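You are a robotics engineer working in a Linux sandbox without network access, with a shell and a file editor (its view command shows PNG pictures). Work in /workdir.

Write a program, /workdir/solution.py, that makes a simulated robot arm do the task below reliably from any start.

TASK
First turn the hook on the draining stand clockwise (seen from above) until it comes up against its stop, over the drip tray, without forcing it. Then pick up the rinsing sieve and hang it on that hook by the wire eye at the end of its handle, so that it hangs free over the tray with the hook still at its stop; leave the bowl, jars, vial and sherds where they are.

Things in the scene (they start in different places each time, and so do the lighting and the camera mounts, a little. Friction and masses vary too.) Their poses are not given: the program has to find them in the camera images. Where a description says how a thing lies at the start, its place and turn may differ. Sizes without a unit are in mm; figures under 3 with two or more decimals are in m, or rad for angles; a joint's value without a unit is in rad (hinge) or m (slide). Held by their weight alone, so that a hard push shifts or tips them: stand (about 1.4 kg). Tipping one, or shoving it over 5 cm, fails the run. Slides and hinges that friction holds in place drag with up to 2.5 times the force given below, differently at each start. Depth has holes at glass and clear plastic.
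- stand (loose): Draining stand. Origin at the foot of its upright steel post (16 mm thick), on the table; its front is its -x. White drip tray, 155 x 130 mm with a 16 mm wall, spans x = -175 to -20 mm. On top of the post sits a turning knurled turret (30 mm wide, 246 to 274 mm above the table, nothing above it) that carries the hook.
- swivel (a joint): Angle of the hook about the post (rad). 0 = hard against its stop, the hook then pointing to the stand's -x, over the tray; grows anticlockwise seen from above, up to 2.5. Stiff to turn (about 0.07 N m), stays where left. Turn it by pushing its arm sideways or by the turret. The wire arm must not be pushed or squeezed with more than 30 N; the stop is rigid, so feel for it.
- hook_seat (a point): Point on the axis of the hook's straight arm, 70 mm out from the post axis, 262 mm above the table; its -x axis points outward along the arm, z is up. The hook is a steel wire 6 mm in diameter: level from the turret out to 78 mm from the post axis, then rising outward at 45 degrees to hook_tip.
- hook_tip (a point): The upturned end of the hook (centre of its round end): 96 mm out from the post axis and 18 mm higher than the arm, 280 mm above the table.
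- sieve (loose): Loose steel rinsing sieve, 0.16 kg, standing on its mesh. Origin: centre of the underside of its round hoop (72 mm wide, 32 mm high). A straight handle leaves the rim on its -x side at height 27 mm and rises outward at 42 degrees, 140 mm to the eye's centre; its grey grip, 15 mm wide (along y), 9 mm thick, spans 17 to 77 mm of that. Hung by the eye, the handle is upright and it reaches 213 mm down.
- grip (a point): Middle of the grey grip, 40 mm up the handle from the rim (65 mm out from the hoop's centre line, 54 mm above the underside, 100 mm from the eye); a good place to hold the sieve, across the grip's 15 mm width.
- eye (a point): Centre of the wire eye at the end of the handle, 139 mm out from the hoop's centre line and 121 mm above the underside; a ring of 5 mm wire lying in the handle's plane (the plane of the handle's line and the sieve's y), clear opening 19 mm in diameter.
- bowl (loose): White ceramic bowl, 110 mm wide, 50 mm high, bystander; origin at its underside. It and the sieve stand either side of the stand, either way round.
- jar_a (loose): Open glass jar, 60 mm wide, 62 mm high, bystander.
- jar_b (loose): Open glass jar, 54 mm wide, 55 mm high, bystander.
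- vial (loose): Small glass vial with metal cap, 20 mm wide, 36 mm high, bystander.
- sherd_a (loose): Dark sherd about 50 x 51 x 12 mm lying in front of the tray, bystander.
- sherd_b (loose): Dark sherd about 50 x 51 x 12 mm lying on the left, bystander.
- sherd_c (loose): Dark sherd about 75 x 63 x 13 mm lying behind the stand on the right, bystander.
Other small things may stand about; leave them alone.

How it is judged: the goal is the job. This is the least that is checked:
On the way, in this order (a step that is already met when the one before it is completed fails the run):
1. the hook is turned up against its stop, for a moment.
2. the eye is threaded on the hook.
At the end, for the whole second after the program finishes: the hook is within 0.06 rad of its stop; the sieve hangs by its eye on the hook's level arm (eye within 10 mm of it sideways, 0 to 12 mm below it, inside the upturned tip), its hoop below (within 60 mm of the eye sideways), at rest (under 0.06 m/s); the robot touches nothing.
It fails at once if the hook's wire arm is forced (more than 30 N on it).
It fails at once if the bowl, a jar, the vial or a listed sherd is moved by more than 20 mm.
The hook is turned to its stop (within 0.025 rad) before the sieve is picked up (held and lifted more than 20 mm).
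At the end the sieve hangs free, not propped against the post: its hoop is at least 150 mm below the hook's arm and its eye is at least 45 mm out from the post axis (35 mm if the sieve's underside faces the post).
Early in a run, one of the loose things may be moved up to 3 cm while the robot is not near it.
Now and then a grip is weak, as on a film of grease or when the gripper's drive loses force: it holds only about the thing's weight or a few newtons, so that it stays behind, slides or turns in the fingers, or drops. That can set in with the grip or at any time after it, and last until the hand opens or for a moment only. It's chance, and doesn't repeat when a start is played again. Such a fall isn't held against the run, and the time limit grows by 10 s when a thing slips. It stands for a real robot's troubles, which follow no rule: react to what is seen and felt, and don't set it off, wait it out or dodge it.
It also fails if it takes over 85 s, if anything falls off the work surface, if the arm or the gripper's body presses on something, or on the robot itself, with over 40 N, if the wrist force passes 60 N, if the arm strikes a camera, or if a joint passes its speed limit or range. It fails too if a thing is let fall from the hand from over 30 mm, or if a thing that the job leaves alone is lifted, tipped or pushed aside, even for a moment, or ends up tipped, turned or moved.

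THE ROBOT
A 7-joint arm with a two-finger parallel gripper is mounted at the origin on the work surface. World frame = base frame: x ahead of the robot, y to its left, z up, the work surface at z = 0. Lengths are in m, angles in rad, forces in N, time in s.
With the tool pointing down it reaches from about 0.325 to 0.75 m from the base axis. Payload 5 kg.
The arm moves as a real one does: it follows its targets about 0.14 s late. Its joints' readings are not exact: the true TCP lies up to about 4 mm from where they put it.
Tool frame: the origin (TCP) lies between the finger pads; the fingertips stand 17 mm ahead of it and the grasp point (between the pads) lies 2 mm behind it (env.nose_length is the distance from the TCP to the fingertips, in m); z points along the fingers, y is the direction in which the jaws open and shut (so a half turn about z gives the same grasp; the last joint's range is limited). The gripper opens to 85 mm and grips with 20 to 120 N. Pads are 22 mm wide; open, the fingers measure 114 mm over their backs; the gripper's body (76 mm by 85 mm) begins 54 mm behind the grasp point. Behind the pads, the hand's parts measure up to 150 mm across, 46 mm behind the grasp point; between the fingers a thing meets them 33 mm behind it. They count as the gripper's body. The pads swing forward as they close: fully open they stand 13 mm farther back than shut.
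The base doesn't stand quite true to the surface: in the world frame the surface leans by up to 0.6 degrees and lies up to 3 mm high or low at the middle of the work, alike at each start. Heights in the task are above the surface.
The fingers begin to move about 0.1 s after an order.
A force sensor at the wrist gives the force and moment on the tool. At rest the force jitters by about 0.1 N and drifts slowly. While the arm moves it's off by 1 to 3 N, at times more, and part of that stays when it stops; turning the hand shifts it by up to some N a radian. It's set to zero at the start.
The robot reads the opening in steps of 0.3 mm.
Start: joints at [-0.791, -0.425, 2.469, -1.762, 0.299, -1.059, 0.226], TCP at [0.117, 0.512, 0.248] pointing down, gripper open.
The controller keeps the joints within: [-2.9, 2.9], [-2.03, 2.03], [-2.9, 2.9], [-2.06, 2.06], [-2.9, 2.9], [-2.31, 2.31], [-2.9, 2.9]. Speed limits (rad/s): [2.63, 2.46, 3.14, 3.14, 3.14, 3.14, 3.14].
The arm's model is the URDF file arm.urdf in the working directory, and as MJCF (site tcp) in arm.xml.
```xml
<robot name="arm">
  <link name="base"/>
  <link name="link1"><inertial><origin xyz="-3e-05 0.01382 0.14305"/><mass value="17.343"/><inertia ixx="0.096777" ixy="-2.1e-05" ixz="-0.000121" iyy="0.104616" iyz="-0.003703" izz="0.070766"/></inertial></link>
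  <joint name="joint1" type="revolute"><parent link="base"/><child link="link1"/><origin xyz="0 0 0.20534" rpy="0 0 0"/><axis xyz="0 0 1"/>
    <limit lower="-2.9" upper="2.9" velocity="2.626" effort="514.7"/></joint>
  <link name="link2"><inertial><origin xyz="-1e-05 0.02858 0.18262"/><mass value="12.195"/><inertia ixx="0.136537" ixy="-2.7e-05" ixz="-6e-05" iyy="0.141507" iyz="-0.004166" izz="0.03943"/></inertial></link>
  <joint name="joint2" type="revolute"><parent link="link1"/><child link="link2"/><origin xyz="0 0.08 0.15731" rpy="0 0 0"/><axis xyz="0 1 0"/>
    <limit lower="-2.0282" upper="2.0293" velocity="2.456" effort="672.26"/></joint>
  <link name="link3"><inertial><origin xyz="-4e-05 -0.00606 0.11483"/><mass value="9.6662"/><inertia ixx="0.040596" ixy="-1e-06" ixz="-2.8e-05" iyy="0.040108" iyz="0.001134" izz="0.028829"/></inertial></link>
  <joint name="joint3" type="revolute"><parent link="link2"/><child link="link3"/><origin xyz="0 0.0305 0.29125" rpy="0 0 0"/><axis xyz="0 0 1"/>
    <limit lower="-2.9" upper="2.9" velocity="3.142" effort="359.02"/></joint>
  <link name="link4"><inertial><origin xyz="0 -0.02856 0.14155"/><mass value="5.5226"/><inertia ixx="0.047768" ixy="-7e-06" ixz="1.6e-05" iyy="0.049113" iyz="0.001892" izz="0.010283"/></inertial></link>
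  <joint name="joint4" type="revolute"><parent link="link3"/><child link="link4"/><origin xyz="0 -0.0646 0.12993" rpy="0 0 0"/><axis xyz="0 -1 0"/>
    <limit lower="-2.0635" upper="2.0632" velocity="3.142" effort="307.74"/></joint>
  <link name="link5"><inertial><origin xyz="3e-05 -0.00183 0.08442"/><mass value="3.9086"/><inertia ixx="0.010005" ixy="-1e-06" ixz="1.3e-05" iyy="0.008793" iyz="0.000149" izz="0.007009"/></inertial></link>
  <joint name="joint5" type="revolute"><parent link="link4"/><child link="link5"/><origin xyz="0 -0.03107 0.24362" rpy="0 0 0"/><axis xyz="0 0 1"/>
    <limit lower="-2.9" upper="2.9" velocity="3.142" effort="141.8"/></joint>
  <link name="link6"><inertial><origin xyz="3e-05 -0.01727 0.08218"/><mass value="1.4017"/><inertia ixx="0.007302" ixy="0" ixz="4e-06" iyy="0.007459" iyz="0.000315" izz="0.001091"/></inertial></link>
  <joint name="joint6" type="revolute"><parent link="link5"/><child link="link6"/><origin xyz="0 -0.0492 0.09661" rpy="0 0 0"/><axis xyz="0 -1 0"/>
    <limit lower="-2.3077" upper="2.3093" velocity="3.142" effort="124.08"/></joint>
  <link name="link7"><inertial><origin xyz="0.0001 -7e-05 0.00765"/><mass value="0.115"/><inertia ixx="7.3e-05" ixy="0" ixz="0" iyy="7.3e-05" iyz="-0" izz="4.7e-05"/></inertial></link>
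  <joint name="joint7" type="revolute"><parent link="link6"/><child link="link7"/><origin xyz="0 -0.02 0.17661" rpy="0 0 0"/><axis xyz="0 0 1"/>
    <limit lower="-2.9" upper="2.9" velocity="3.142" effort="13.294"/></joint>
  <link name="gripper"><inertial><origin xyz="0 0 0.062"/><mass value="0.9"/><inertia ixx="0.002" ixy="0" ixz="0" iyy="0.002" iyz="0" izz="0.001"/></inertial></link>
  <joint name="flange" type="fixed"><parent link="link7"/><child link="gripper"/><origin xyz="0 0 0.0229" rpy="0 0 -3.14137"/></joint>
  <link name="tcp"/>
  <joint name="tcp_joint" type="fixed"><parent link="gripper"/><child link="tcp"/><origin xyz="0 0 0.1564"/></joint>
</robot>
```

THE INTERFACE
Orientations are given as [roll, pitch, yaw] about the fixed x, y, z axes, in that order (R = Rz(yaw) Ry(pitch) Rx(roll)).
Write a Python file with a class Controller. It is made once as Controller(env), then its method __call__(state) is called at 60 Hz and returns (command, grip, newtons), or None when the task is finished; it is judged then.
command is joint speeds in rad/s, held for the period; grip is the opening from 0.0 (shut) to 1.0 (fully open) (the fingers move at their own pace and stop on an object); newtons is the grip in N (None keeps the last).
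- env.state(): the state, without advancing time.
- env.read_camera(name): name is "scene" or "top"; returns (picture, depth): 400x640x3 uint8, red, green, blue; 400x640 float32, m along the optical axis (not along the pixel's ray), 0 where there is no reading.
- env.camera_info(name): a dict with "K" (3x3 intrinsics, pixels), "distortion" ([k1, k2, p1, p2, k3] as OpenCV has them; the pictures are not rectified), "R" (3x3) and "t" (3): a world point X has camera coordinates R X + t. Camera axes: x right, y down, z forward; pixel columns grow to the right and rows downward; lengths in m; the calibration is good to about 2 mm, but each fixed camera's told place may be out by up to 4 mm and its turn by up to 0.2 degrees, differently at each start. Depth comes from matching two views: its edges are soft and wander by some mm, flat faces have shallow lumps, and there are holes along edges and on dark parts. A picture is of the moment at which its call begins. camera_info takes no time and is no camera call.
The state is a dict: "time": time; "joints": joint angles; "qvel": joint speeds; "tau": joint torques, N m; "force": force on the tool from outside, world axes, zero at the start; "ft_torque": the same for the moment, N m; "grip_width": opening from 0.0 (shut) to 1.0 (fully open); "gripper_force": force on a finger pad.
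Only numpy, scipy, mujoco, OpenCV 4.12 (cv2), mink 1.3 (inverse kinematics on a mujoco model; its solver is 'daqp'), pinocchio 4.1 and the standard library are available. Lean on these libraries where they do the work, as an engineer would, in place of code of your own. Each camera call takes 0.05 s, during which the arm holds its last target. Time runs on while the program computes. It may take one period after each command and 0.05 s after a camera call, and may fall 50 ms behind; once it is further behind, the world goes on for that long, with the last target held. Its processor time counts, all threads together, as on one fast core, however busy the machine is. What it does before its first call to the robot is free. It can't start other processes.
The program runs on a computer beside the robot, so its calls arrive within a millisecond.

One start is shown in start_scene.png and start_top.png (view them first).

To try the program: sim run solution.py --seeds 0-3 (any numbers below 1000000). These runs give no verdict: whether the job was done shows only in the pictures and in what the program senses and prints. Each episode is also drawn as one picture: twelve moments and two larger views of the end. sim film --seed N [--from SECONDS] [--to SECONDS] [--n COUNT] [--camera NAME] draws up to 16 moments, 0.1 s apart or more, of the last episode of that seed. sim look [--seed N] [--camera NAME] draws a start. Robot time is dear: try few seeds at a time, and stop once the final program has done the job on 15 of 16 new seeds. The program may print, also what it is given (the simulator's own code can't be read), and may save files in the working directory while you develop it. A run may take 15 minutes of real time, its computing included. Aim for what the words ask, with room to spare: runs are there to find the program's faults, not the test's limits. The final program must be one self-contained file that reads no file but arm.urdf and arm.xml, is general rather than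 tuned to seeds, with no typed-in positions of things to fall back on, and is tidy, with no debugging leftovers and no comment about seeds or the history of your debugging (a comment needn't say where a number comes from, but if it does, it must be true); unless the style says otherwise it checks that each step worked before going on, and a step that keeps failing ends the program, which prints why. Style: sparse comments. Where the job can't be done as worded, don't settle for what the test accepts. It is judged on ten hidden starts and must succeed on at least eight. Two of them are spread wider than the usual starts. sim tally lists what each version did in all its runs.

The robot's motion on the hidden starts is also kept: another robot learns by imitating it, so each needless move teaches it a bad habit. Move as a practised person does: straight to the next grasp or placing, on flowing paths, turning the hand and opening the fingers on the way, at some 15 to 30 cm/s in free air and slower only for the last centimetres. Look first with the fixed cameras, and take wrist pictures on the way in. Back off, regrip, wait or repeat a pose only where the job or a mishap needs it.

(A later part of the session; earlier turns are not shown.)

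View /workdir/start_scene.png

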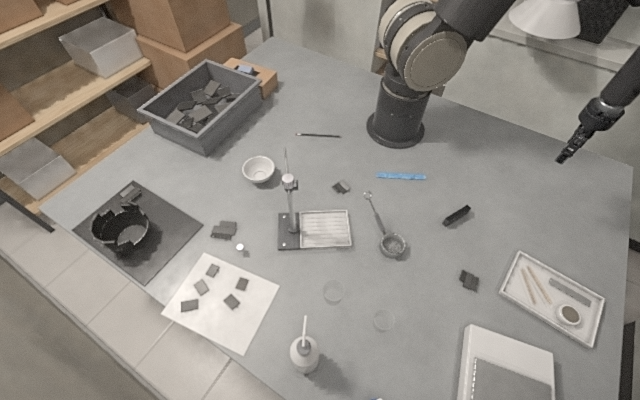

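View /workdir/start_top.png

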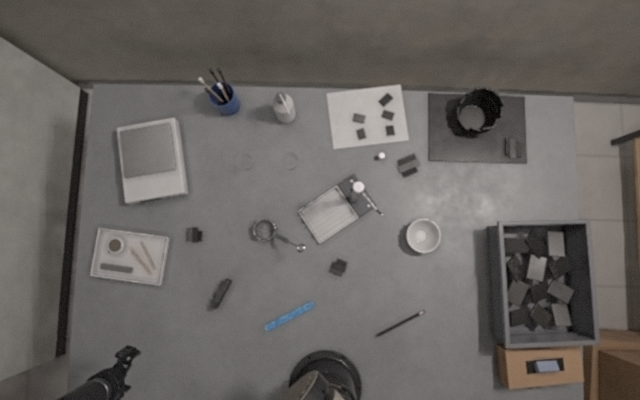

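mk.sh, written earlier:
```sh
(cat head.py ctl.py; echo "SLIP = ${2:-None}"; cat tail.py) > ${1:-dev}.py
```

```bash
cd /workdir && cat head.py
```

```bash
cd /workdir && cat ctl.py; cat tail.py; cat mk.sh
```

```text
"""Turn the draining stand's hook to its stop, then hang the sieve on it by its eye."""
from collections import deque
from dataclasses import dataclass

import cv2
import mink
import mujoco
import numpy as np
from scipy.interpolate import BSpline, PchipInterpolator
from scipy.ndimage import uniform_filter1d
from scipy.spatial import cKDTree
from scipy.spatial.transform import Rotation

cv2.setNumThreads(1)

DT = 1 / 60
UP = np.array([0.0, 0.0, 1.0])
WORK_LOW, WORK_HIGH = np.array([0.2, -0.56]), np.array([0.82, 0.56])

POST_R, TURRET_R, TURRET_LOW, TURRET_Z = 0.008, 0.015, 0.246, 0.274
ARM_Z, BEND_R, TIP_R, TIP_Z = 0.262, 0.078, 0.096, 0.280
TRAY_NEAR, TRAY_FAR, TRAY_HALF, TRAY_Z = 0.020, 0.175, 0.065, 0.016

# Sieve frame: origin at the grip point, x along the handle to the eye, z to the hoop's open side.
HANDLE_RISE = np.radians(42)
GRIP_OUT, GRIP_Z, GRIP_WIDTH, HOOP_R, HOOP_H = 0.065, 0.054, 0.015, 0.036, 0.032
EYE, EYE_R, EYE_PLAY = np.array([0.100, 0.0, 0.0]), 0.012, 0.0065
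SIEVE_WEIGHT, SIEVE_CENTRE = 1.6, np.array([-0.06, 0.0, 0.008])

JOINT_RANGE = np.array([2.9, 2.03, 2.9, 2.06, 2.9, 2.31, 2.9]) - 0.07
JOINT_SPEED = 0.65 * np.array([2.63, 2.46, 3.14, 3.14, 3.14, 3.14, 3.14])
TURN_SPEED = 1.7
# Shoulder forward and elbow out to the left: this posture reaches close to the base.
POSTURE = np.array([0.5, 0.9, -0.7, -1.4, 0.6, -1.0, 0.0])
FULL_OPENING, SENSOR_LEVER, HAND_MOMENT = 0.085, 0.179, 0.71

NUDGE = 0.036  # how far from its last place a thing is looked for
STAND_MATCH, SIEVE_MATCH, EYE_MATCH, HOOP_MATCH, HANGING_MATCH = 0.6, 1.55, 0.35, 0.33, 1.4
PUSH_R, PUSH_PAST_EYE_R, FINGER_TO_WIRE, SEAT_R = 0.080, 0.090, 0.016, 0.064
THREAD_RISE, HANG_RISE = np.radians(65), np.radians(93)
# The eye's way onto the hook: distance from the post, height, and how far the handle has come upright.
THREAD_PATH = [(TIP_R + d, TIP_Z + d, 0) for d in (0.023, 0.012, 0.002)] + [
    (BEND_R + 0.010, ARM_Z + 0.010, 0.1), (BEND_R + 0.001, ARM_Z + 0.002, 0.45),
    (BEND_R - 0.007, ARM_Z + 0.001, 0.85), (SEAT_R, ARM_Z, 1), (SEAT_R, ARM_Z - 0.004, 1), (SEAT_R, ARM_Z - 0.013, 1)]
THREAD_PACE = dict(speed=0.07, acceleration=0.17)


class Failure(Exception):
    pass


# ---------------------------------------------------------------- geometry

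def wrap(angle):
    return (angle + np.pi) % (2 * np.pi) - np.pi


def along(azimuth):
    return np.array([np.cos(azimuth), np.sin(azimuth), 0.0])


def azimuth_of(vector):
    return np.arctan2(vector[1], vector[0])


def rot(axis, angle):
    return Rotation.from_rotvec(np.multiply.outer(angle, np.eye(3)["xyz".index(axis)])).as_matrix()


def pose(position=(0, 0, 0), rotation=np.eye(3)):
    T = np.eye(4)
    T[:3, :3], T[:3, 3] = rotation, position
    return T


def moved(T, offset):
    return pose(T[:3, 3] + offset, T[:3, :3])


def pointing_down(position, yaw):
    return pose(position, rot("z", yaw) @ rot("x", np.pi))


def apply(T, points):
    """The points under a pose, or under each of a stack of poses."""
    return points @ T[..., :3, :3].swapaxes(-1, -2) + (T[:, None, :3, 3] if T.ndim == 3 else T[:3, 3])


def line(a, b, n):
    return np.linspace(a, b, n, dtype=float)


def ring(centre, radius, n):
    return centre + radius * np.array([along(a) for a in np.arange(n) * 2 * np.pi / n])


def grid(*axes):
    return np.stack(np.meshgrid(*axes, indexing="ij"), -1).reshape(-1, len(axes))


def span(reach, step):
    n = round(reach / step)
    return step * np.arange(-n, n + 1)


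def placed(points, placings):
    """The points under each (x, y, yaw) placing, as placings x points x 3."""
    x, y, yaw = np.atleast_2d(placings).T[:, :, None]
    c, s = np.cos(yaw), np.sin(yaw)
    px, py, pz = points.T
    return np.stack([x + c * px - s * py, y + s * px + c * py, pz + 0 * x], -1)


def climb(score, start, step, rounds=4):
    """Maximise a batched score on ever finer grids."""
    best = np.array(start, float)
    pattern = np.array(step) * grid(*[np.arange(-2, 3)] * len(best))
    for _ in range(rounds):
        values = score(best + pattern)
        best, pattern = best + pattern[values.argmax()], pattern / 2
    return best, values.max()


@dataclass
class Stand:
    post: np.ndarray
    heading: float  # from the post over the tray: where the hook points at its stop
    swivel: float

    @property
    def azimuth(self):
        return self.heading + self.swivel

    def point(self, radius, height, azimuth=None):
        return np.append(self.post, height) + radius * along(self.azimuth if azimuth is None else azimuth)

    def wire(self):
        return placed(HOOK, [*self.post, self.azimuth])[0]

    def skeleton(self):
        return np.vstack([line(self.point(0, 0.02), self.point(0, TURRET_Z), 25), self.wire()])

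    def threaded(self, radius, height, rise, twist=0.0):
        """The sieve's pose with its eye in the hook's plane and its underside to the post."""
        R = rot("z", self.azimuth + np.pi + twist) @ rot("y", -rise)
        return pose(self.point(radius, height) - R @ EYE, R)


# ---------------------------------------------------------------- shapes
# An edge is an array of points and, for its direction, an array of points a little farther on.

def polygon_edge(corners, n):
    sides = [line(a, b, n + 2)[1:] for a, b in zip(corners, np.roll(corners, -1, 0))]
    return np.vstack([s[:-1] for s in sides]), np.vstack([s[1:] for s in sides])


def loop_edge(points):
    return points, points + 0.1 * (np.roll(points, -1, 0) - np.roll(points, 1, 0))


def column_edge(sight):
    """Outline of the turret and the upper post, seen from the direction sight."""
    top = loop_edge(ring([0, 0, TURRET_Z], TURRET_R, 24))
    if np.hypot(*sight[:2]) < 0.35 * sight[2]:
        return top
    side = along(azimuth_of(sight) + np.pi / 2)
    sides = np.vstack([line(r * side + low * UP, r * side + high * UP, 5)
                       for radius, low, high in ((TURRET_R, TURRET_LOW, TURRET_Z), (POST_R, 0.16, 0.21))
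                       for r in (-radius, radius)])
    return np.vstack([top[0], sides]), np.vstack([top[1], sides + 0.002 * UP])


def hoop_edge(azimuth):
    """Outline of the standing sieve's hoop seen from an azimuth: its rim and the near part of its foot."""
    rim, foot = (loop_edge(ring([-GRIP_OUT, 0, height], HOOP_R, 24)) for height in (HOOP_H, 0))
    near = (foot[0] + [GRIP_OUT, 0, 0]) @ along(azimuth) > 0.3 * HOOP_R
    return [np.vstack([r, f[near]]) for r, f in zip(rim, foot)]


def hoop(height, radius, n):
    return apply(np.linalg.inv(STANDING), ring([-GRIP_OUT, 0, height], radius, n))


STANDING = pose([0, 0, GRIP_Z], rot("y", -HANDLE_RISE))
TRAY_EDGE = polygon_edge(np.array([[TRAY_NEAR, -TRAY_HALF, TRAY_Z], [TRAY_FAR, -TRAY_HALF, TRAY_Z],
                                   [TRAY_FAR, TRAY_HALF, TRAY_Z], [TRAY_NEAR, TRAY_HALF, TRAY_Z]]), 10)
HOOK = np.vstack([line([0.026, 0, ARM_Z], [BEND_R, 0, ARM_Z], 18),
                  line([BEND_R, 0, ARM_Z], [TIP_R, 0, TIP_Z], 9)[1:]])
STEM = line([0.040, 0, 0], [0.088, 0, 0], 12)
EYE_WIRE = np.vstack([ring(EYE, EYE_R, 20), STEM[5:]])
HANDLE = line([-0.02, 0, 0], [0.108, 0, 0], 12)
HANDLE_PATTERN = apply(STANDING, np.vstack([HANDLE[2:], HANDLE[3::2] + [0, 0.026, 0], HANDLE[3::2] - [0, 0.026, 0]]))
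ON_HANDLE = HANDLE_PATTERN[:, 1] == 0  # the other points lie in the air beside it
RIM_EDGE = loop_edge(hoop(HOOP_H, HOOP_R, 24))
SIEVE_HULL = np.vstack([HANDLE, ring(EYE, EYE_R, 6), hoop(0, HOOP_R, 10), hoop(HOOP_H, HOOP_R, 10)])
FINGERS = grid([0], span(0.04, 0.02), [0.012, -0.008, -0.028, -0.048])
HAND_HULL = np.vstack([line([0, 0, 0.017], [0, 0, -0.05], 4), line([0, -0.07, -0.05], [0, 0.07, -0.05], 7)]
                      + [ring([0, 0, -z], 0.043, 8) for z in np.arange(0.055, 0.27, 0.03)])


# ---------------------------------------------------------------- vision

def sample(image, uv):
    flat = uv.reshape(-1, uv.shape[-2], 2).astype(np.float32)
    return cv2.remap(image, flat, None, cv2.INTER_LINEAR).reshape(uv.shape[:-1] + image.shape[2:])


class Camera:
    def __init__(self, name, info):
        self.name, self.K, self.R, self.t = name, info["K"], info["R"], info["t"]
        self.lens = info["distortion"]
        self.origin = -self.R.T @ self.t
        pixels = grid(np.arange(400), np.arange(640))[:, None, ::-1].astype(np.float32)
        flat = cv2.undistortPoints(pixels, self.K, self.lens).reshape(400, 640, 2)
        self.rays = (np.dstack([flat, np.ones((400, 640))]) @ self.R).astype(np.float32)
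        self.table_depth = -float(self.origin[2]) / self.rays[..., 2]
        xy = self.origin[:2] + self.rays[..., :2] * self.table_depth[..., None]
        self.on_table = ((xy > WORK_LOW) & (xy < WORK_HIGH)).all(-1)
        self.shift = np.zeros(2)  # pixels; brings the cameras into agreement at the hook

    def project(self, points):
        c = (points @ self.R.T + self.t).astype(np.float32)
        x, y = c[..., 0] / c[..., 2], c[..., 1] / c[..., 2]
        k1, k2, p1, p2, k3 = map(float, self.lens)
        r2 = x * x + y * y
        k = 1 + r2 * (k1 + r2 * (k2 + r2 * k3))
        u = x * k + 2 * p1 * x * y + p2 * (r2 + 2 * x * x)
        v = y * k + 2 * p2 * x * y + p1 * (r2 + 2 * y * y)
        return np.stack([u, v], -1) * self.K.diagonal()[:2] + self.K[:2, 2] + self.shift

    def align(self, seen, agreed):
        self.shift = self.shift + self.project(seen) - self.project(agreed)


class View:
    """One picture, reduced to the maps that the shapes are matched against."""

    def __init__(self, camera, picture, depth, tool):
        self.camera, self.project, self.tool = camera, camera.project, tool
        grey = cv2.cvtColor(picture, cv2.COLOR_RGB2GRAY)
        self.grey = grey.astype(np.float32)
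        smooth = cv2.GaussianBlur(self.grey, (0, 0), 0.7)
        self.gradient = np.dstack([cv2.Sobel(smooth, cv2.CV_32F, *d, scale=1 / 8) for d in ((1, 0), (0, 1))])
        contrast = np.abs(self.grey - cv2.medianBlur(grey, 13))
        self.wire = cv2.GaussianBlur(contrast / (contrast + 15), (0, 0), 0.7)

        # Wires show in the depth mostly as holes.
        self.valid = depth > 0
        self.depth = depth * self.depth_scale(depth)
        self.height = np.where(self.valid, float(camera.origin[2]) + self.depth * camera.rays[..., 2], 0)
        holes = cv2.medianBlur((~self.valid).astype(np.uint8), 3)
        lofty = np.maximum(np.clip(self.height / 0.025 - 0.5, 0, 1), holes)
        narrow = cv2.morphologyEx(lofty, cv2.MORPH_TOPHAT, np.ones((17, 17), np.uint8))
        self.lofty = cv2.GaussianBlur(narrow, (0, 0), 1.0)
        self.free_wire = self.wire * cv2.GaussianBlur(cv2.dilate(narrow, np.ones((3, 3), np.uint8)), (0, 0), 1.0)
        self.hidden = cv2.dilate((cv2.medianBlur(self.height, 3) > 0.16).astype(np.float32), np.ones((9, 9), np.uint8))
        self.hide(apply(tool, FINGERS))

    def hide(self, points):
        """Mark what may stand in front of a sieve on the table."""
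        for u, v in self.project(points).round().astype(int):
            cv2.circle(self.hidden, (u, v), 5, 1.0, -1)

    def depth_scale(self, depth):
        """The smooth factor that puts the measured table top at height zero."""
        v, u = 6 * np.array(np.nonzero((self.camera.on_table & self.valid)[::6, ::6]))
        ratio = self.camera.table_depth[v, u] / depth[v, u]
        A = np.stack([np.ones(len(u)), u, v], 1)
        fit = np.array([np.median(ratio[ratio < 1.05]), 0, 0])
        for limit in (0.02, 0.01, 0.007):
            near = np.abs(A @ fit - ratio) < limit
            fit = np.linalg.lstsq(A[near], ratio[near], rcond=None)[0]
        return (fit[0] + fit[1] * np.arange(640) + fit[2] * np.arange(400)[:, None]).astype(np.float32)

    def cloud(self, low, high):
        chosen = self.valid & (self.height > low) & (self.height < high)
        return self.camera.origin + self.camera.rays[chosen] * self.depth[chosen][:, None]

    def shows(self, points):
        """Whether the points are mostly free of higher things in front of them."""
        return np.mean(self.at(self.height, points) > points[:, 2] + 0.07) < 0.35

    def at(self, image, points):
        return sample(image, self.project(points))

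    def mean(self, image, points):
        return self.at(image, points).mean(-1)

    def unhidden(self, values, points, neutral):
        """The mean of values at the points, in which hidden points count as neutral."""
        return (values + self.at(self.hidden, points) * (neutral - values)).mean(-1)

    def edge(self, edge, bright_inside=False):
        uv = self.project(edge[0])
        d = self.project(edge[1]) - uv
        g = sample(self.gradient, uv)
        across = (g[..., 0] * d[..., 1] - g[..., 1] * d[..., 0]) / (np.hypot(d[..., 0], d[..., 1]) + 1e-9)
        across = np.maximum(across, 0) if bright_inside else np.abs(across)
        return across / (across + 10)

    def column(self, placings):
        sight = self.camera.origin - np.append(placings[:, :2].mean(0), TURRET_Z)
        return self.edge([placed(p, placings * [1, 1, 0]) for p in column_edge(sight)]).mean(-1)

    def tray(self, placings):
        return self.edge([placed(p, placings) for p in TRAY_EDGE], bright_inside=True).mean(-1)

    def hook(self, placings):
        return self.column(placings) + self.mean(self.wire, placed(HOOK, placings))


def find_post(views):
    """Rough place of the turret: where both cameras have points at its height, away from the hand."""
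    bins = [np.arange(low, high, 0.005) for low, high in zip(WORK_LOW, WORK_HIGH)]
    votes = 1
    for view in views:
        points = view.cloud(TURRET_Z - 0.03, TURRET_Z + 0.02)[:, :2]
        points = points[np.linalg.norm(points - view.tool[:2, 3], axis=1) > 0.1]
        votes = votes * cv2.GaussianBlur(np.histogram2d(*points.T, bins)[0], (0, 0), 2)
    if votes.max() < 0.01:
        return None
    return WORK_LOW + 0.005 * (np.array(np.unravel_index(votes.argmax(), votes.shape)) + 0.5)


def fit_base(view, post, heading, reach):
    """(x, y, heading) of tray and post, searched for within reach of a guess, and the match."""
    def score(p):
        return view.tray(p) + 0.5 * view.column(p)
    trials = grid(post[0] + span(reach, 0.003), post[1] + span(reach, 0.003), heading + span(0.08, 0.04))
    return climb(score, trials[score(trials).argmax()], [0.0015, 0.0015, 0.015], rounds=3)


def fit_hook(views, heading, guesses):
    """The stand, from a guess of (x, y, azimuth) per camera; aligns the cameras at the hook's tip."""
    hooks = [climb(v.hook, guess, [0.0015, 0.0015, 0.02])[0] for v, guess in zip(views, guesses)]
    hook = np.mean(hooks, 0)
    for view, seen in zip(views, hooks):
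        view.camera.align(placed(HOOK[-4:-3], seen)[0, 0], placed(HOOK[-4:-3], hook)[0, 0])
    fit_hook.dbg = hooks
    return Stand(hook[:2], heading, hook[2] - heading)


def fit_stand(views, post, heading, reach):
    """The stand, searched for within reach of a guess; None if it isn't there."""
    fits = [(v, *fit_base(v, post, heading, reach)) for v in views]
    fit_stand.dbg = [f[1:] for f in fits]
    fits = [f for f in fits if f[2] > STAND_MATCH]
    if not fits:
        return None
    views, bases, matches = zip(*fits)
    heading = np.average([b[2] for b in bases], weights=np.array(matches) ** 2)
    azimuths = heading + np.arange(-0.1, 2.6, 0.02)
    evidence = sum(v.mean(v.lofty + v.wire, placed(HOOK, grid(b[:1], b[1:2], azimuths)))
                   for v, b in zip(views, bases))
    return fit_hook(views, heading, [[*b[:2], azimuths[evidence.argmax()]] for b in bases])


def find_stand(views):
    post = find_post(views)
    if post is None:
        return None
    trials = grid(post[0] + span(0.008, 0.004), post[1] + span(0.008, 0.004), np.arange(-np.pi, np.pi, 0.05))
    x, y, heading = trials[sum(v.tray(trials) for v in views).argmax()]
    return fit_stand(views, (x, y), heading, 0.012)


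def fit_sieve(views, guess, reach, views_needed):
    """Pose and match of the standing sieve, searched for within reach of the placing guess."""
    views = [v for v in views if v.mean(v.hidden, placed(apply(STANDING, SIEVE_HULL), guess))[0] < 0.45]
    if len(views) < views_needed:
        return None, 0
    wires = apply(STANDING, EYE_WIRE)
    outlines = [hoop_edge(azimuth_of(v.camera.origin[:2] - guess[:2]) - guess[2]) for v in views]

    def score(p):
        pattern, wire, total = placed(HANDLE_PATTERN, p), placed(wires, p), 0
        for v, outline in zip(views, outlines):
            edge = [placed(points, p) for points in outline]
            total += (1 - np.sqrt(2 * v.unhidden((v.at(v.lofty, pattern) - ON_HANDLE) ** 2, pattern, 0.1))
                      + 0.5 * v.unhidden(v.at(v.wire, wire), wire, 0.3) + 2 * v.unhidden(v.edge(edge), edge[0], 0.3))
        return total / len(views)
    trials = guess + grid(span(reach, 0.004), span(reach, 0.004), span(0.1 + 2 * reach, 0.06))
    best, match = climb(score, trials[score(trials).argmax()], [0.002, 0.002, 0.03], rounds=3)
    return pose([*best[:2], 0], rot("z", best[2])) @ STANDING, match


def sieve_candidates(views, stand, count):
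    """The placings within the hand's reach that look most like the standing sieve."""
    cell, storey, pad = 0.006, 0.012, 26
    axes = [np.arange(low - pad * cell, high + pad * cell, cell) for low, high in zip(WORK_LOW, WORK_HIGH)]
    nx, ny = len(axes[0]) - 2 * pad, len(axes[1]) - 2 * pad
    yaws = np.arange(-np.pi, np.pi, 0.1)
    rim = ring([-GRIP_OUT, 0, HOOP_H - 0.004], HOOP_R - 0.002, 10)
    points = np.vstack([HANDLE_PATTERN, rim])
    kinds = [("lofty", on) for on in ON_HANDLE] + [("wire", 0.7)] * len(rim)
    cells = np.round(placed(points, grid([0], [0], yaws))[..., :2] / cell).astype(int) + pad
    misfits, layers = np.zeros((len(yaws), nx, ny), np.float32), {}
    for k, (name, value) in enumerate(kinds):
        level = round(points[k, 2] / storey)
        if level not in layers:
            plane = grid(*axes, [level * storey]).reshape(len(axes[0]), -1, 3)
            layers[level] = [(v, uv, sample(v.hidden, uv) > 0.5) for v in views for uv in [v.project(plane)]]
        layer = sum(np.where(hidden, 0.2, (sample(getattr(v, name), uv) - float(value)) ** 2)
                    for v, uv, hidden in layers[level])
        for misfit, (i, j) in zip(misfits, cells[:, k]):
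            misfit += layer[i:i + nx, j:j + ny]
    least, found = misfits.min(0), []
    places = grid(*[axis[pad:-pad] for axis in axes]).reshape(nx, ny, 2)
    least[(np.linalg.norm(places, axis=2) > 0.78) | (np.linalg.norm(places - stand.post, axis=2) < 0.07)] = np.inf
    for _ in range(count):
        i, j = np.unravel_index(least.argmin(), least.shape)
        found.append(np.append(places[i, j], yaws[misfits[:, i, j].argmin()]))
        least[max(i - 4, 0):i + 5, max(j - 4, 0):j + 5] = np.inf
    return found


def find_sieve(views, stand, near=None):
    """The standing sieve's pose, anywhere or near an earlier one; None if it isn't seen."""
    for view in views:
        view.hide(stand.skeleton())
    if near is None:
        fits = [fit_sieve(views, guess, 0.004, 2) for guess in sieve_candidates(views, stand, 4)]
    else:
        fits = [fit_sieve(views, np.append(near[:2, 3], azimuth_of(near[:3, 0])), NUDGE, 1)]
    sieve, match = max(fits, key=lambda fit: fit[1])
    find_sieve.dbg = [(f[0] is not None and np.append(f[0][:2, 3], azimuth_of(f[0][:3, 0])), round(f[1], 2)) for f in fits]
    return sieve if match > SIEVE_MATCH else None


def fit_hanging(view, stand):
    """Where the hoop is if the sieve hangs on the hook's level arm, and the match."""
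    def poses(trials):
        radius, swing, sway, twist = trials.T
        turn = Rotation.from_euler("ZYX", np.stack([0 * swing + stand.azimuth + np.pi, swing, sway], 1))
        R = (turn * Rotation.from_euler("ZY", np.stack([twist, 0 * twist - HANG_RISE], 1))).as_matrix()
        T = np.tile(np.eye(4), (len(R), 1, 1))
        T[:, :3, :3] = R
        T[:, :3, 3] = stand.point(radius[:, None], ARM_Z - EYE_PLAY) - R @ EYE
        return T

    def score(trials):
        T = poses(trials)
        return (view.mean(view.lofty, apply(T, HANDLE)) + view.mean(view.wire, apply(T, EYE_WIRE))
                + view.edge([apply(T, p) for p in RIM_EDGE]).mean(-1))
    trials = grid(np.arange(0.046, 0.08, 0.004), span(0.09, 0.03), span(0.06, 0.03), span(0.6, 0.2))
    best, match = climb(score, trials[score(trials).argmax()], [0.001, 0.008, 0.008, 0.06], rounds=2)
    fit_hanging.dbg = best
    return apply(poses(best[None])[0], SIEVE_CENTRE), match


def fit_eye(views, held):
    """How far the eye is from where the grasp held puts it, in world axes, and each camera's match."""
    wires = [apply(v.tool @ held, EYE_WIRE) for v in views]

    def matches(offsets):
        return np.array([v.mean(v.free_wire, w + offsets[:, None]) for v, w in zip(views, wires)])

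    def score(offsets):
        return matches(offsets).sum(0) - 0.05 * (np.linalg.norm(offsets, axis=1) / 0.01) ** 2
    trials = grid(*[span(0.016, 0.002)] * 3)
    offset, _ = climb(score, trials[score(trials).argmax()], [0.0007] * 3, rounds=2)
    return offset, matches(offset[None])[:, 0]


def fit_pitch(view, sieve):
    """How far the sieve is turned from a pose about the crosswise axis of its eye, and the match."""
    pitches = span(0.14, 0.01)
    poses = np.array([sieve @ pose(EYE, R) @ pose(-EYE) for R in rot("y", pitches)])
    to_standing = np.linalg.inv(STANDING)
    outline = hoop_edge(azimuth_of(apply(np.linalg.inv(sieve @ to_standing), view.camera.origin)))
    matches = view.edge([apply(poses @ to_standing, points) for points in outline]).mean(-1)
    matches += view.mean(view.free_wire, apply(poses, STEM))
    return pitches[matches.argmax()], matches.max()


def fit_held(views, held):
    """How far the sieve has turned about its grip from the grasp held, and its eye's offset from there.

    None if it is not seen in the fingers. Its weight turns the handle towards the hand."""
    fits = []
    for turn in (0, -0.1, -0.2, -0.3):
        trial = held @ pose(rotation=rot("y", turn))
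        offset, eye_matches = fit_eye(views, trial)
        sieve = moved(views[0].tool @ trial, offset)
        pitch, shape_match = fit_pitch(views[0], sieve)
        fit_held.dbg.append((turn, round(pitch, 2), offset, eye_matches, round(shape_match, 2)))
        if eye_matches.min() > EYE_MATCH:
            expected = apply(views[0].tool @ held @ pose(rotation=rot("y", turn + pitch)), EYE)
            fits.append((eye_matches.sum() + shape_match, turn + pitch, apply(sieve, EYE) - expected))
            if turn == 0 and abs(pitch) < 0.04 and not fit_held.all:
                break
    return max(fits, key=lambda fit: fit[0])[1:] if fits else None


# ---------------------------------------------------------------- arm

class Arm:
    def __init__(self):
        self.model = mujoco.MjModel.from_xml_path("arm.xml")
        self.model.jnt_range[:] = JOINT_RANGE[:, None] * [-1, 1]
        self.model.jnt_range[6] = [-20, 20]  # the last joint's turn is chosen after solving
        self.data = mujoco.MjData(self.model)
        self.configuration = mink.Configuration(self.model)
        self.reach = mink.FrameTask("tcp", "site", 1.0, 0.3, lm_damping=0.3)
        self.posture = mink.PostureTask(self.model, 0.003 * np.array([0.3, 0.7, 1, 1.5, 0.5, 0.7, 0.01]))
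        self.limits = [mink.ConfigurationLimit(self.model)]

    def tcp(self, q):
        self.data.qpos[:] = q
        mujoco.mj_kinematics(self.model, self.data)
        return pose(self.data.site_xpos[0], self.data.site_xmat[0].reshape(3, 3))

    def solve(self, target, seed, posture=POSTURE):
        """Joints for a tool pose, the last one within half a turn of the seed's; None if out of reach."""
        self.configuration.update(np.append(np.clip(seed, -JOINT_RANGE, JOINT_RANGE)[:6], seed[6]))
        self.reach.set_target(mink.SE3.from_matrix(target))
        self.posture.set_target(posture)
        for _ in range(30):
            step = mink.solve_ik(self.configuration, [self.reach, self.posture], 1.0, "daqp", 1e-5,
                                 limits=self.limits)
            self.configuration.integrate_inplace(step, 1.0)
            if np.abs(step).max() < 2e-3:
                break
        q = self.configuration.q
        q[6] = seed[6] + wrap(q[6] - seed[6])
        error = self.reach.compute_error(self.configuration)
        return q if np.linalg.norm(error[:3]) < 0.001 and np.linalg.norm(error[3:]) < 0.01 else None

    def chain(self, targets, seed):
        solutions = []
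        for target in targets:
            seed = self.solve(target, seed)
            if seed is None:
                return None
            solutions.append(seed)
        return np.array(solutions)

    @staticmethod
    def turns(keys, step):
        """The versions of keys with the last joint turned by multiples of step that stay in its range."""
        versions = [] if keys is None else [keys + np.eye(7)[6] * step * k for k in range(-2, 3)]
        return [v for v in versions if np.abs(v[:, 6]).max() < JOINT_RANGE[6] - 0.1]

    @staticmethod
    def curve(keys, per_key):
        degree = min(2, len(keys) - 1)
        knots = np.pad(np.linspace(0, 1, len(keys) - degree + 1), degree, "edge")
        return BSpline(knots, np.array(keys), degree)(np.linspace(0, 1, per_key * len(keys)))

    def route(self, keys, speed=0.29, acceleration=0.8, end=()):
        """Joint targets, one per tick, along a smooth curve guided by the key joint vectors.

        end lists (length, speed) stretches before the end in which the tool goes slower."""
        qs = self.curve(keys, 14)
        tools = np.array([self.tcp(q) for q in qs])
        dp, dq = np.diff(tools[:, :3, 3], axis=0), np.diff(qs, axis=0)
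        turn = Rotation.from_matrix(tools[1:, :3, :3] @ tools[:-1, :3, :3].transpose(0, 2, 1)).as_rotvec()
        steps = np.hstack([dp, 0.1 * turn, 0.05 * dq])
        ds, length = np.linalg.norm(steps, axis=1) + 1e-9, np.linalg.norm(dp, axis=1)

        left = length.sum() - np.cumsum(length) + length / 2
        limit = np.full(len(ds), speed)
        for stretch, slow in end:
            limit = np.minimum(limit, slow + 5 * np.maximum(left - stretch, 0))
        least = np.max([length / limit, np.linalg.norm(turn, axis=1) / TURN_SPEED,
                        (np.abs(dq) / JOINT_SPEED).max(1)], 0) + 1e-9
        bend = np.linalg.norm(np.diff(steps / ds[:, None], axis=0), axis=1) / ds[1:] + 1e-9
        v = np.pad(np.min([(ds / least)[1:], (ds / least)[:-1], np.sqrt(acceleration / bend)], 0), 1)
        for i in range(len(ds)):
            v[i + 1] = min(v[i + 1], np.sqrt(v[i] ** 2 + 2 * acceleration * ds[i]))
        for i in reversed(range(len(ds))):
            v[i] = min(v[i], np.sqrt(v[i + 1] ** 2 + 2 * acceleration * ds[i]))
        times = np.append(0, np.cumsum(2 * ds / (v[1:] + v[:-1])))
        ticks = PchipInterpolator(times, qs)(np.minimum(np.arange(0, times[-1] + DT, DT), times[-1]))
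        return uniform_filter1d(np.pad(ticks, ((2, 2), (0, 0)), "edge"), 5, 0, mode="nearest")

    def clearance(self, keys, hull, stand):
        """Least distance from the stand's post and hook to points carried by the tool along the curve."""
        points = np.vstack([apply(self.tcp(q), hull) for q in self.curve(keys, 5)])
        return cKDTree(stand.skeleton()).query(points, distance_upper_bound=0.1)[0].min()
```

```text

    def bridge(self, leaving, arriving, hull, stand, safe_height):
        """Keys that join two key sequences by the first of these that clears the stand:
        directly, round the robot's side of the post, or over it. None if none does."""
        def between(share):
            return leaving[-1] + share * (arriving[0] - leaving[-1])

        def shifted(q, position):
            return self.solve(pose(position, self.tcp(q)[:3, :3]), q)
        a, b = self.tcp(leaving[-1])[:3, 3], self.tcp(arriving[0])[:3, 3]
        near_side = azimuth_of(-stand.post)
        sides = [wrap(azimuth_of(p[:2] - stand.post) - near_side) for p in (a, b)]

        def detours():
            yield []
            for radius in (0.16, 0.19) if a[2] < TURRET_Z else ():
                vias = []
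                for share in (0.25, 0.5, 0.75):
                    p = a + share * (b - a)
                    out = max(radius, np.linalg.norm(p[:2] - stand.post))
                    vias.append(shifted(between(share), stand.point(out, p[2], near_side + np.interp(share, [0, 1], sides))))
                yield vias
            for shares in ((0.6,), (0.3, 0.7), (0, 1)):
                yield [shifted(between(s), [*(a + s * (b - a))[:2], safe_height]) for s in shares]
        for vias in detours():
            if all(q is not None for q in vias):
                keys = [*leaving, *vias, *arriving]
                if self.clearance(keys[len(leaving) - 1:len(keys) - len(arriving) + 2], hull, stand) > 0.03:
                    return keys
        return None


# ---------------------------------------------------------------- the job

class Controller:
    """The job is a generator that advances once per tick while queued joint targets play out."""

    def __init__(self, env):
        self.env, self.arm = env, Arm()
        self.cameras = [Camera(name, env.camera_info(name)) for name in ("scene", "top")]
        self.state = env.state()
        self.target = self.state["joints"].copy()
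        self.queue = deque()
        self.opening, self.squeeze = FULL_OPENING, 20.0
        self.stand, self.held, self.stops_felt = None, None, 0
        self.aside = self.arm.tcp(self.target)[:3, 3] + 0.1 * UP
        self.loads = deque(maxlen=40)
        self.job = self.run()

    def __call__(self, state):
        self.state = state
        self.feel()
        try:
            next(self.job)
        except StopIteration:
            return None
        except Failure as reason:
            print(f"Giving up: {reason}")
            return None
        goal = self.queue.popleft() if self.queue else self.target
        command = np.clip((goal - self.target) / DT, -1.2 * JOINT_SPEED, 1.2 * JOINT_SPEED)
        self.target = self.target + command * DT
        return command, self.opening / FULL_OPENING, self.squeeze

    # ------------------------------------------------------------ senses

    def feel(self):
        """Record the wrist force and the wrist moment less that of the hand's and the sieve's weight."""
        tool = self.arm.tcp(self.state["joints"])
        weight = HAND_MOMENT * tool[:3, 2]
        if self.held is not None:
            weight = weight + SIEVE_WEIGHT * tool[:3, :3] @ (apply(self.held, SIEVE_CENTRE) + SENSOR_LEVER * UP)
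        self.loads.append(np.append(self.state["force"], self.state["ft_torque"] - np.cross(UP, weight)))

    def load(self):
        return np.mean(list(self.loads)[-3:], 0)

    def jolt(self):
        """The recent change in force and in moment."""
        return np.split(self.load() - np.median(self.loads, 0), 2)

    def bumped(self):
        return np.linalg.norm(self.jolt()[0]) > 9

    def touched(self):
        force, moment = self.jolt()
        return np.linalg.norm(force) > 4 or np.linalg.norm(moment) > 0.12

    def push_on(self, point, wire):
        """The direction, across a wire, in which something has just pushed on a point of the sieve."""
        tool = self.arm.tcp(self.state["joints"])
        lever = point - apply(tool, -SENSOR_LEVER * UP)
        equations = np.vstack([np.cross(np.eye(3), lever), 0.2 * wire])
        force = np.linalg.lstsq(equations, np.append(self.jolt()[1], 0), rcond=None)[0]
        return force / np.linalg.norm(force)

    def width(self):
        return self.state["grip_width"] * FULL_OPENING

    def dropped(self):
        return self.width() < 0.002

    def slipped(self):
        return abs(self.width() - GRIP_WIDTH) > 0.0035

    def look(self, count=2):
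        """Views from the scene camera and then the top one."""
        views = []
        for camera in self.cameras[:count]:
            tool = self.arm.tcp(self.env.state()["joints"])
            views.append(View(camera, *self.env.read_camera(camera.name), tool))
            yield
        return views

    # ------------------------------------------------------------ moves

    def pause(self, seconds):
        for _ in range(round(seconds / DT)):
            yield

    def go(self, keys, **pace):
        self.queue = deque(self.arm.route([self.target, *keys], **pace) if len(keys) else ())

    def steer(self, keys, **pace):
        """Blend what is left of the move into the end of another one."""
        old, new = np.array([*self.queue, self.target][:max(len(self.queue), 1)]), self.arm.route(keys, **pace)
        new = np.pad(new, ((len(old), 0), (0, 0)), "edge")[-len(old):]
        share = np.clip(np.arange(1, len(old) + 1) / min(30, len(old)), 0, 1)[:, None]
        self.queue = deque(old + (new - old) * share ** 2 * (3 - 2 * share))

    def follow(self, stop=lambda: False, until=lambda: False):
        """Play the move to its end or until the given moment; halts and returns False if stop fires."""
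        while self.queue and not until():
            if stop():
                self.queue = deque([self.state["joints"]])
                yield
                return False
            yield
        return True

    def nearer_than(self, distance, point):
        return lambda: np.linalg.norm(self.arm.tcp(self.target)[:3, 3] - point) < distance

    def shifts(self, *offsets):
        """Keys that shift the hand from where it is by each of the offsets, as far as it reaches."""
        here = self.arm.tcp(self.target)
        keys = [self.arm.solve(moved(here, offset), self.target) for offset in offsets]
        return [q for q in keys if q is not None]

    def let_go(self):
        """Open the fingers and draw the hand back along them, and upward."""
        self.opening, self.held = 0.05, None
        for _ in range(40):
            yield
            if self.width() > 0.035:
                break
        back = -self.arm.tcp(self.target)[:3, 2]
        self.go(self.shifts(0.04 * back, 0.08 * back + 0.04 * UP), speed=0.2)
        yield from self.follow()

    # ------------------------------------------------------------ plans

    def push_keys(self, radius, first, wrist):
        """Down at the azimuth first, then round the post to a little past the stop."""
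        stand = self.stand
        last = stand.heading + (FINGER_TO_WIRE - 0.011) / radius
        places = [stand.point(radius, ARM_Z + 0.004 + up, first) for up in (0.10, 0.035)]
        places += [stand.point(radius, ARM_Z + 0.004, a) for a in np.linspace(first, last, 3 + int(4 * abs(first - last)))]
        # Far from the base the hand leans outward, which keeps the elbow bent.
        lean = np.clip(3 * (np.linalg.norm(stand.post) - 0.62), 0, 0.3)
        leaning = Rotation.from_rotvec(lean * along(azimuth_of(stand.post) - np.pi / 2)).as_matrix()
        hand = leaning @ pointing_down(places[0], stand.heading - np.pi / 2)[:3, :3]
        keys = self.arm.chain([pose(p, hand) for p in places], POSTURE)
        if keys is None:
            raise Failure("the hook is out of reach")
        pace = dict(end=[(radius * (first - last) + 0.03, 0.10), (0.022, 0.022)])
        return min(self.arm.turns(keys, np.pi), key=lambda k: abs(k[0, 6] - wrist)), pace

    def unfolding_keys(self, goal):
        """Keys that hold the hand near a straight line while the shoulder swings over to the working posture."""
        a, b = self.arm.tcp(self.target), self.arm.tcp(goal)
        keys = []
        for share in (0.25, 0.5, 0.75):
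            q = self.target + share * (goal - self.target)
            place = a[:3, 3] + share * (b[:3, 3] - a[:3, 3])
            place[2] = b[2, 3]
            solved = self.arm.solve(pointing_down(place, azimuth_of(self.arm.tcp(q)[:3, 0])), q, posture=q)
            keys.append(q if solved is None else solved)
        return keys

    def thread_keys(self, held, offset=np.zeros(3)):
        """Keys for a gate before the hook and then for THREAD_PATH; None if out of reach.

        Where the arm can't reach it straight, the sieve is twisted a little about the vertical."""
        for twist in (0, -0.2, 0.2, -0.4, 0.4, -0.6, 0.6):
            tools = [moved(self.stand.threaded(r, z, THREAD_RISE + share * (HANG_RISE - THREAD_RISE), twist)
                           @ np.linalg.inv(held), offset) for r, z, share in THREAD_PATH]
            gate = moved(tools[0], 0.05 * along(self.stand.azimuth) + 0.015 * UP)
            away = moved(tools[-1], -0.04 * tools[-1][:3, 2])
            versions = self.arm.turns(self.arm.chain([gate, *tools, away], POSTURE), 2 * np.pi)
            if versions:
                return versions[0][:-1]
        return None

    def grasp_keys(self, sieve, wrist, loyalty):
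        """Keys down to the grip: upright unless the hook is in the way, with the jaws the way round
        that turns the wrist least; loyalty weighs the turn before the grasp against the one after it."""
        for lean in (0, 0.25, -0.15, 0.5):
            grasp = pointing_down(sieve[:3, 3] - 0.001 * UP, azimuth_of(sieve[:3, 0])) @ pose(rotation=rot("y", lean))
            approach = self.arm.chain([moved(grasp, -back * grasp[:3, 2]) for back in (0.14, 0.05, 0)], POSTURE)
            if approach is None or self.arm.clearance(approach, HAND_HULL, self.stand) < 0.022:
                continue
            options = []
            for keys in self.arm.turns(approach, np.pi):
                threading = self.thread_keys(np.linalg.inv(self.arm.tcp(keys[-1])) @ sieve)
                if threading is not None:
                    options.append((loyalty * abs(keys[0, 6] - wrist) + abs(threading[0, 6] - keys[0, 6]), keys))
            if options:
                return min(options, key=lambda option: option[0])[1]
        raise Failure("the arm can't take the sieve from where it lies to the hook")

    def bridge(self, leaving, arriving):
        hull, safe_height = HAND_HULL, TIP_Z + 0.07
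        if self.held is not None:
            hull, safe_height = np.vstack([hull, apply(self.held, SIEVE_HULL)]), TIP_Z + 0.14
        keys = self.arm.bridge([self.target, *leaving], arriving, hull, self.stand, safe_height)
        if keys is None:
            raise Failure("there is no clear way past the stand")
        return keys[1:]

    # ------------------------------------------------------------ steps

    def survey(self):
        for _ in range(3):
            views = yield from self.look()
            self.stand = find_stand(views)
            if self.stand is not None:
                return views
        raise Failure("the stand is not to be seen")

    def search_sieve(self, views, last=None):
        for attempt in range(3):
            sieve = None if last is None else find_sieve(views, self.stand, last)
            if sieve is None:
                sieve = find_sieve(views, self.stand)
            self.mark(('sieve', find_sieve.dbg))
            if sieve is not None:
                return sieve
            if attempt == 1 and not self.nearer_than(0.01, self.aside)():
                keys = self.arm.turns(self.arm.chain([pointing_down(self.aside, 0)], POSTURE), np.pi)
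                self.go(self.bridge([], min(keys, key=lambda k: abs(k[0, 6] - self.target[6]))))
                yield from self.follow()
            yield from self.pause(0.4)
            views = yield from self.look()
        raise Failure("the sieve is not to be seen standing on the table")

    def check_stand(self, views):
        views = [v for v in views if v.shows(self.stand.wire())]
        self.stand = fit_stand(views, self.stand.post, self.stand.heading, NUDGE) or self.stand
        self.mark(('stand', len(views), self.stand, [round(f[1], 2) for f in fit_stand.dbg], [round(h[2] - self.stand.heading, 3) for h in fit_hook.dbg]))

    def stand_moved(self):
        """Glance at the stand; if it has been moved, note where to."""
        view, = yield from self.look(1)
        base, match = fit_base(view, self.stand.post, self.stand.heading, NUDGE)
        self.mark(('relook', base[:2] - self.stand.post, base[2] - self.stand.heading, match))
        if match < STAND_MATCH or np.linalg.norm(base[:2] - self.stand.post) < 0.009:
            return False
        self.stand = Stand(base[:2], base[2], self.stand.swivel)
        return True

    def finger_azimuth(self, joints):
        return self.stand.heading + wrap(azimuth_of(self.arm.tcp(joints)[:2, 3] - self.stand.post) - self.stand.heading)

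    def turn_hook(self, radius, unfold=False):
        """Sweep the hook's arm round with the shut fingers until the stop is felt, and ease off."""
        def near(distance, key):
            return self.nearer_than(distance, self.arm.tcp(key)[:3, 3])
        beside = 0.04 / radius
        keys, pace = self.push_keys(radius, self.stand.azimuth + beside, self.target[6])
        self.go([*self.unfolding_keys(keys[0]), *keys] if unfold else self.bridge([], keys), **pace)
        self.opening, self.squeeze = 0.0, 20.0
        yield from self.follow(until=near(0.075, keys[2]))
        if (yield from self.stand_moved()):
            keys, pace = self.push_keys(radius, self.stand.azimuth + beside, keys[0, 6])
            self.go([0.6 * keys[0] + 0.4 * keys[1], *keys[1:]], **pace)
        felt = False
        if (yield from self.follow(self.bumped, near(0.03, keys[2]))):
            unloaded = self.load()[3:]
            if (yield from self.follow(self.bumped, near(0.05, keys[-1]))):
                if self.stand.swivel > 0.5 and (yield from self.stand_moved()):
                    keys, pace = self.push_keys(radius, self.finger_azimuth(self.target), keys[0, 6])
                    self.go(keys[3:], **pace)
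                felt = yield from self.feel_for_stop(radius, unloaded, near(0.025, keys[-1]))
        self.mark(('felt', felt, np.linalg.norm(self.arm.tcp(self.state['joints'])[:3, 3] - self.arm.tcp(keys[-1])[:3, 3])))
        self.stops_felt = self.stops_felt + 1 if felt else 0
        if felt:
            self.stand = Stand(self.stand.post, self.stand.heading, 0.0)
        self.queue = deque(self.shifts(0.004 * along(self.stand.heading + np.pi / 2)))
        yield

    def feel_for_stop(self, radius, unloaded, near_stop):
        """Follow the sweep until the push rises above the hook's drag; returns whether it did.

        The wrist moment shows a sideways push on the fingertips far better than the wrist force does."""
        pushes = deque([0.0] * 24, maxlen=24)

        def at_stop():
            hook = along(self.finger_azimuth(self.state["joints"]) - FINGER_TO_WIRE / radius)
            pushes.append((self.load()[3:] - unloaded) @ hook / (SENSOR_LEVER + 0.012))
            drag = list(pushes)[:-6]
            return near_stop() and (pushes[-1] > 3.1 or min(drag) > 0.4 and pushes[-1] > max(drag) + 0.5)
        unhindered = yield from self.follow(lambda: at_stop() or self.bumped())
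        self.mark(np.array(pushes)[[0, 8, 16, 20, 23]])
        return not unhindered and near_stop()

    def leaving_hook(self):
        aside = 0.009 * along(self.stand.heading + np.pi / 2)
        return self.shifts(aside, aside + 0.035 * UP, aside + 0.08 * UP)

    def hook_is_home(self):
        """Whether the hook is seen at its stop; sight gets more leeway the more often the stop was felt."""
        return self.stand.swivel < (0.015, 0.05, 0.09)[min(self.stops_felt, 2)]

    def inspect_hook(self):
        """Lift the fingers off the hook and out of the cameras' way, and look."""
        self.go(self.leaving_hook()[:2] + self.shifts(0.09 * UP + 0.1 * along(self.stand.heading)))
        yield from self.follow()
        self.check_stand((yield from self.look()))

    def seat_hook(self, radius):
        for _ in range(3):
            if self.hook_is_home():
                return
            yield from self.turn_hook(radius)
            yield from self.inspect_hook()
        if not self.hook_is_home():
            raise Failure("the hook won't go to its stop")

    def fetch(self, sieve, leaving):
        """Go and grip the sieve. Returns the grasp's keys, or None if that failed or the hook is not at its stop."""
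        start, keys = self.target, self.grasp_keys(sieve, self.target[6], 0.6)
        lead = self.bridge(leaving, keys)[:-len(keys)]
        pace = dict(end=[(0.005, 0.05)])
        self.go([*lead, *keys], **pace)
        yield from self.follow(until=self.nearer_than(0.27, sieve[:3, 3]))
        self.opening = 0.055
        yield from self.follow(until=self.nearer_than(0.2, sieve[:3, 3]))
        seen = find_sieve((yield from self.look(1)), self.stand, sieve)
        self.mark(('resieve', find_sieve.dbg))
        if seen is not None and np.linalg.norm(seen[:3, 3] - sieve[:3, 3]) > 0.011:
            yield
            sieve, keys = seen, self.grasp_keys(seen, keys[0, 6], 10)
            self.steer([start, *lead, *keys], **pace)

        if (yield from self.follow(self.bumped, lambda: len(self.queue) < 4)):
            self.opening, self.squeeze = 0.0, 50.0
            yield from self.follow()
            self.check_stand((yield from self.look()))
            for _ in range(30):
                if self.state["gripper_force"] > 35:
                    break
                yield
            yield from self.pause(0.06)
            self.mark(('grip', self.width(), self.state["gripper_force"]))
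            if self.hook_is_home() and not self.slipped():
                self.held = np.linalg.inv(self.arm.tcp(self.state["joints"])) @ sieve
                return keys
        yield from self.let_go()
        return None

    def carry(self):
        """Lift the sieve and bring its eye before the hook's tip. Returns whether it is still well held."""
        keys = self.thread_keys(self.held)
        if keys is None:
            return False
        outward = self.arm.tcp(self.target)[:3, 3] * [1, 1, 0] - self.stand.point(0, 0)
        outward *= max(0.21 / np.linalg.norm(outward) - 1, 0)
        self.go(self.bridge(self.shifts(0.05 * UP, 0.15 * UP + outward), keys[:2]), end=[(0.005, 0.06)])
        yield from self.follow(self.slipped, lambda: self.arm.tcp(self.target)[2, 3] > 0.18)
        self.loads.clear()
        yield
        return (yield from self.follow(lambda: self.slipped() or self.bumped())) and not self.slipped()

    def locate_eye(self):
        """The eye's offset from where the grasp puts it, measured against the hook; None if it needs a new grip."""
        views = yield from self.look()
        stand = self.stand
        seeing = [v for v in views if v.shows(stand.wire())]
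        if seeing:
            self.stand = fit_hook(seeing, stand.heading, [[*stand.post, stand.azimuth]] * len(seeing))
        fit_held.dbg = []
        fit = fit_held(views, self.held)
        self.mark(('eye', len(seeing), round(self.stand.swivel, 3), fit, fit_held.dbg))
        if fit is None:
            return None
        turn, offset = fit
        self.held = self.held @ pose(rotation=rot("y", turn))
        self.note[len(self.shots)] = (self.stand, self.held, offset, [c.shift for c in self.cameras])
        hook_clears_hand = np.arccos(-self.held[2, 0]) > np.radians(35)
        return offset if hook_clears_hand else None

    def slide_on(self, offset, aim, trail):
        """Slide the eye down the wire until its weight is felt to rest on the level arm; returns whether it does.

        Each touch on the way moves aim away from it. The joint targets passed are added to trail."""
        # The offset may lie in the grasp or in the arm's readings: half of it is laid to each.
        held = moved(self.held, self.arm.tcp(self.target)[:3, :3].T @ offset / 2)
        radius = np.inf
        for _ in range(5):
            keys = self.thread_keys(held, aim - offset / 2)
            if keys is None:
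                return False
            self.go([q for q, (r, _, _) in zip(keys[2:], THREAD_PATH[1:]) if r < max(radius - 0.002, SEAT_R + 0.001)],
                    end=[(0.011, 0.012)], **THREAD_PACE)
            path = list(self.queue)
            unhindered = yield from self.follow(lambda: self.touched() or self.slipped())
            trail += path[:np.linalg.norm(path - self.target, axis=1).argmin():8]
            eye = apply(self.arm.tcp(self.state["joints"]) @ held, EYE) + offset / 2 - aim
            self.mark(('touch', not unhindered, (eye - self.stand.point(0, ARM_Z)) @ rot('z', self.stand.azimuth), self.jolt()))
            if unhindered or self.slipped():
                return False
            radius = np.linalg.norm(eye[:2] - self.stand.post)
            push = self.push_on(eye, along(self.stand.azimuth) + UP * (radius > BEND_R))
            self.mark(('push', push @ rot('z', self.stand.azimuth)))
            if radius < SEAT_R + 0.003 and push[2] > 0.3:
                return True
            aim += 0.0025 * push
            if radius > TIP_R - 0.002:
                return False
            self.go(self.shifts(0.0025 * push), **THREAD_PACE)
            yield from self.follow()
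            yield from self.pause(0.2)
            self.loads.clear()
            yield
        return False

    def thread(self):
        """Returns True once the eye rests on the hook, and False, clear of it, if the sieve needs gripping anew."""
        aim, before = np.zeros(3), np.zeros(3)
        for _ in range(3):
            yield from self.pause(0.1)
            offset = yield from self.locate_eye()
            if offset is None or self.slipped():
                return False
            if np.linalg.norm(offset - before) > 0.003:
                aim[:] = 0
            trail, before = [self.target], offset
            if (yield from self.slide_on(offset, aim, trail)):
                return True
            yield from self.pause(0.25)
            if self.dropped():
                return False
            self.go(trail[::-1], **THREAD_PACE)
            yield from self.follow(lambda: self.bumped() or self.dropped())
        return False

    def set_down(self, grasp):
        """Lower a sieve that has shifted in the fingers onto the place it was taken from."""
        here, place = self.arm.tcp(self.target), self.arm.tcp(grasp[-1])
        lead = []
        if np.linalg.norm(here[:2, 3] - place[:2, 3]) > 0.03:
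            over = self.arm.chain([moved(place, 0.19 * UP)], grasp[-1])
            outward = 0.04 * along(azimuth_of(here[:2, 3] - self.stand.post))
            lead = self.bridge(self.shifts(outward + max(0.24 - here[2, 3], 0) * UP), grasp[:1] if over is None else over)
            self.go(lead)
            if not (yield from self.follow(self.dropped)):
                return
        self.go(self.arm.chain([place, moved(place, -0.004 * UP)], grasp[-1]), speed=0.06, acceleration=0.3)
        yield from self.follow(lambda: self.dropped() or self.touched())
        yield from self.pause(0.2)

    def await_rest(self, hoop_now):
        """Wait until the hanging sieve's hoop hardly moves over half a swing."""
        places = [hoop_now]
        for _ in range(170):
            yield from self.pause(0.08)
            view, = yield from self.look(1)
            places.append(fit_hanging(view, self.stand)[0])
            if len(places) < 6: self.mark(('swing', fit_hanging.dbg))
            if len(places) > 3 and np.linalg.norm(np.ptp(places[-4:], axis=0)) < 0.009:
                return
        raise Failure("the sieve hangs on the hook but keeps swinging")

    def run(self):
        views = yield from self.survey()
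        self.mark(('survey', self.stand))
        sieve = yield from self.search_sieve(views)
        yield from self.turn_hook(PUSH_R, unfold=True)
        leaving = self.leaving_hook()
        if not self.stops_felt:
            yield from self.inspect_hook()
            yield from self.seat_hook(PUSH_R)
            leaving = []

        # The sieve may have been moved meanwhile.
        seen = find_sieve((yield from self.look()), self.stand, sieve)
        self.mark(('sieve at stop', find_sieve.dbg))
        sieve = sieve if seen is None else seen
        for _ in range(4):
            grasp = yield from self.fetch(sieve, leaving)
            if grasp is not None:
                threaded = (yield from self.carry()) and (yield from self.thread())
                self.mark(('threaded', threaded, self.width()))
                if not threaded and not self.dropped():
                    yield from self.set_down(grasp)
                yield from self.let_go()
            views = yield from self.look()
            self.check_stand(views)
            hoop_now, match = fit_hanging(views[0], self.stand)
            self.mark(('hanging', match, fit_hanging.dbg))
            if match > HANGING_MATCH:
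                yield from self.seat_hook(PUSH_PAST_EYE_R)
                yield from self.await_rest(hoop_now)
                print("The sieve hangs on the hook.")
                return
            if not self.hook_is_home():
                yield from self.seat_hook(PUSH_R)
                views = yield from self.look()
            sieve, leaving = (yield from self.search_sieve(views, sieve)), []
        raise Failure("the sieve could not be gripped and hung in four tries")

import pickle, time as _t
_C = Controller
class _Env:
    def __init__(s, env, owner): s.e, s.o = env, owner
    def __getattr__(s, k): return getattr(s.e, k)
    def read_camera(s, n):
        st = s.e.state(); r = s.e.read_camera(n); s.o.shots.append((n, st, r)); return r
class Controller(_C):
    def __init__(s, env):
        s.shots, s.log, s.marks, s.note = [], [], [], {}
        s.slip_on, s.slip_left = False, SLIP and SLIP[2]
        np.set_printoptions(precision=4, suppress=True, linewidth=200)
        super().__init__(_Env(env, s))
        s.info = {n: env.camera_info(n) for n in ('scene', 'top')}
    def mark(s, m): s.marks.append((s.state['time'], m))
    def __call__(s, st):
        try: r = super().__call__(st)
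        except Exception:
            import traceback; print(traceback.format_exc()); r = None
        if r is not None and SLIP and s.held is not None and s.slip_left:
            p = s.arm.tcp(st['joints'])[:3, 3]
            if s.slip_on or SLIP[0](s, p):
                if not s.slip_on: s.mark('INJECT')
                s.slip_on = True; s.slip_left -= 1; r = (r[0], SLIP[1] / 85, 20.0)
        s.log.append(dict(st, target=s.target.copy(), opening=s.opening))
        if r is None:
            name = 'L%05d' % (abs(s.info['top']['t'][0] + s.info['scene']['t'][1] * 7) * 1e7 % 1e5)
            print('log', name); [print('%.2f' % t, str(m).replace('np.float64','').replace('array','').replace('np.float32','')) for t, m in s.marks]
            pickle.dump(dict(shots=s.shots[:24], log=s.log, info=s.info, note={k: [x.__dict__ if isinstance(x, Stand) else x for x in v] for k, v in s.note.items()}), open(f'logs/{name}.p', 'wb'))
        return r
(cat head.py ctl.py; echo "SLIP = ${2:-None}"; cat tail.py) > ${1:-dev}.py
```

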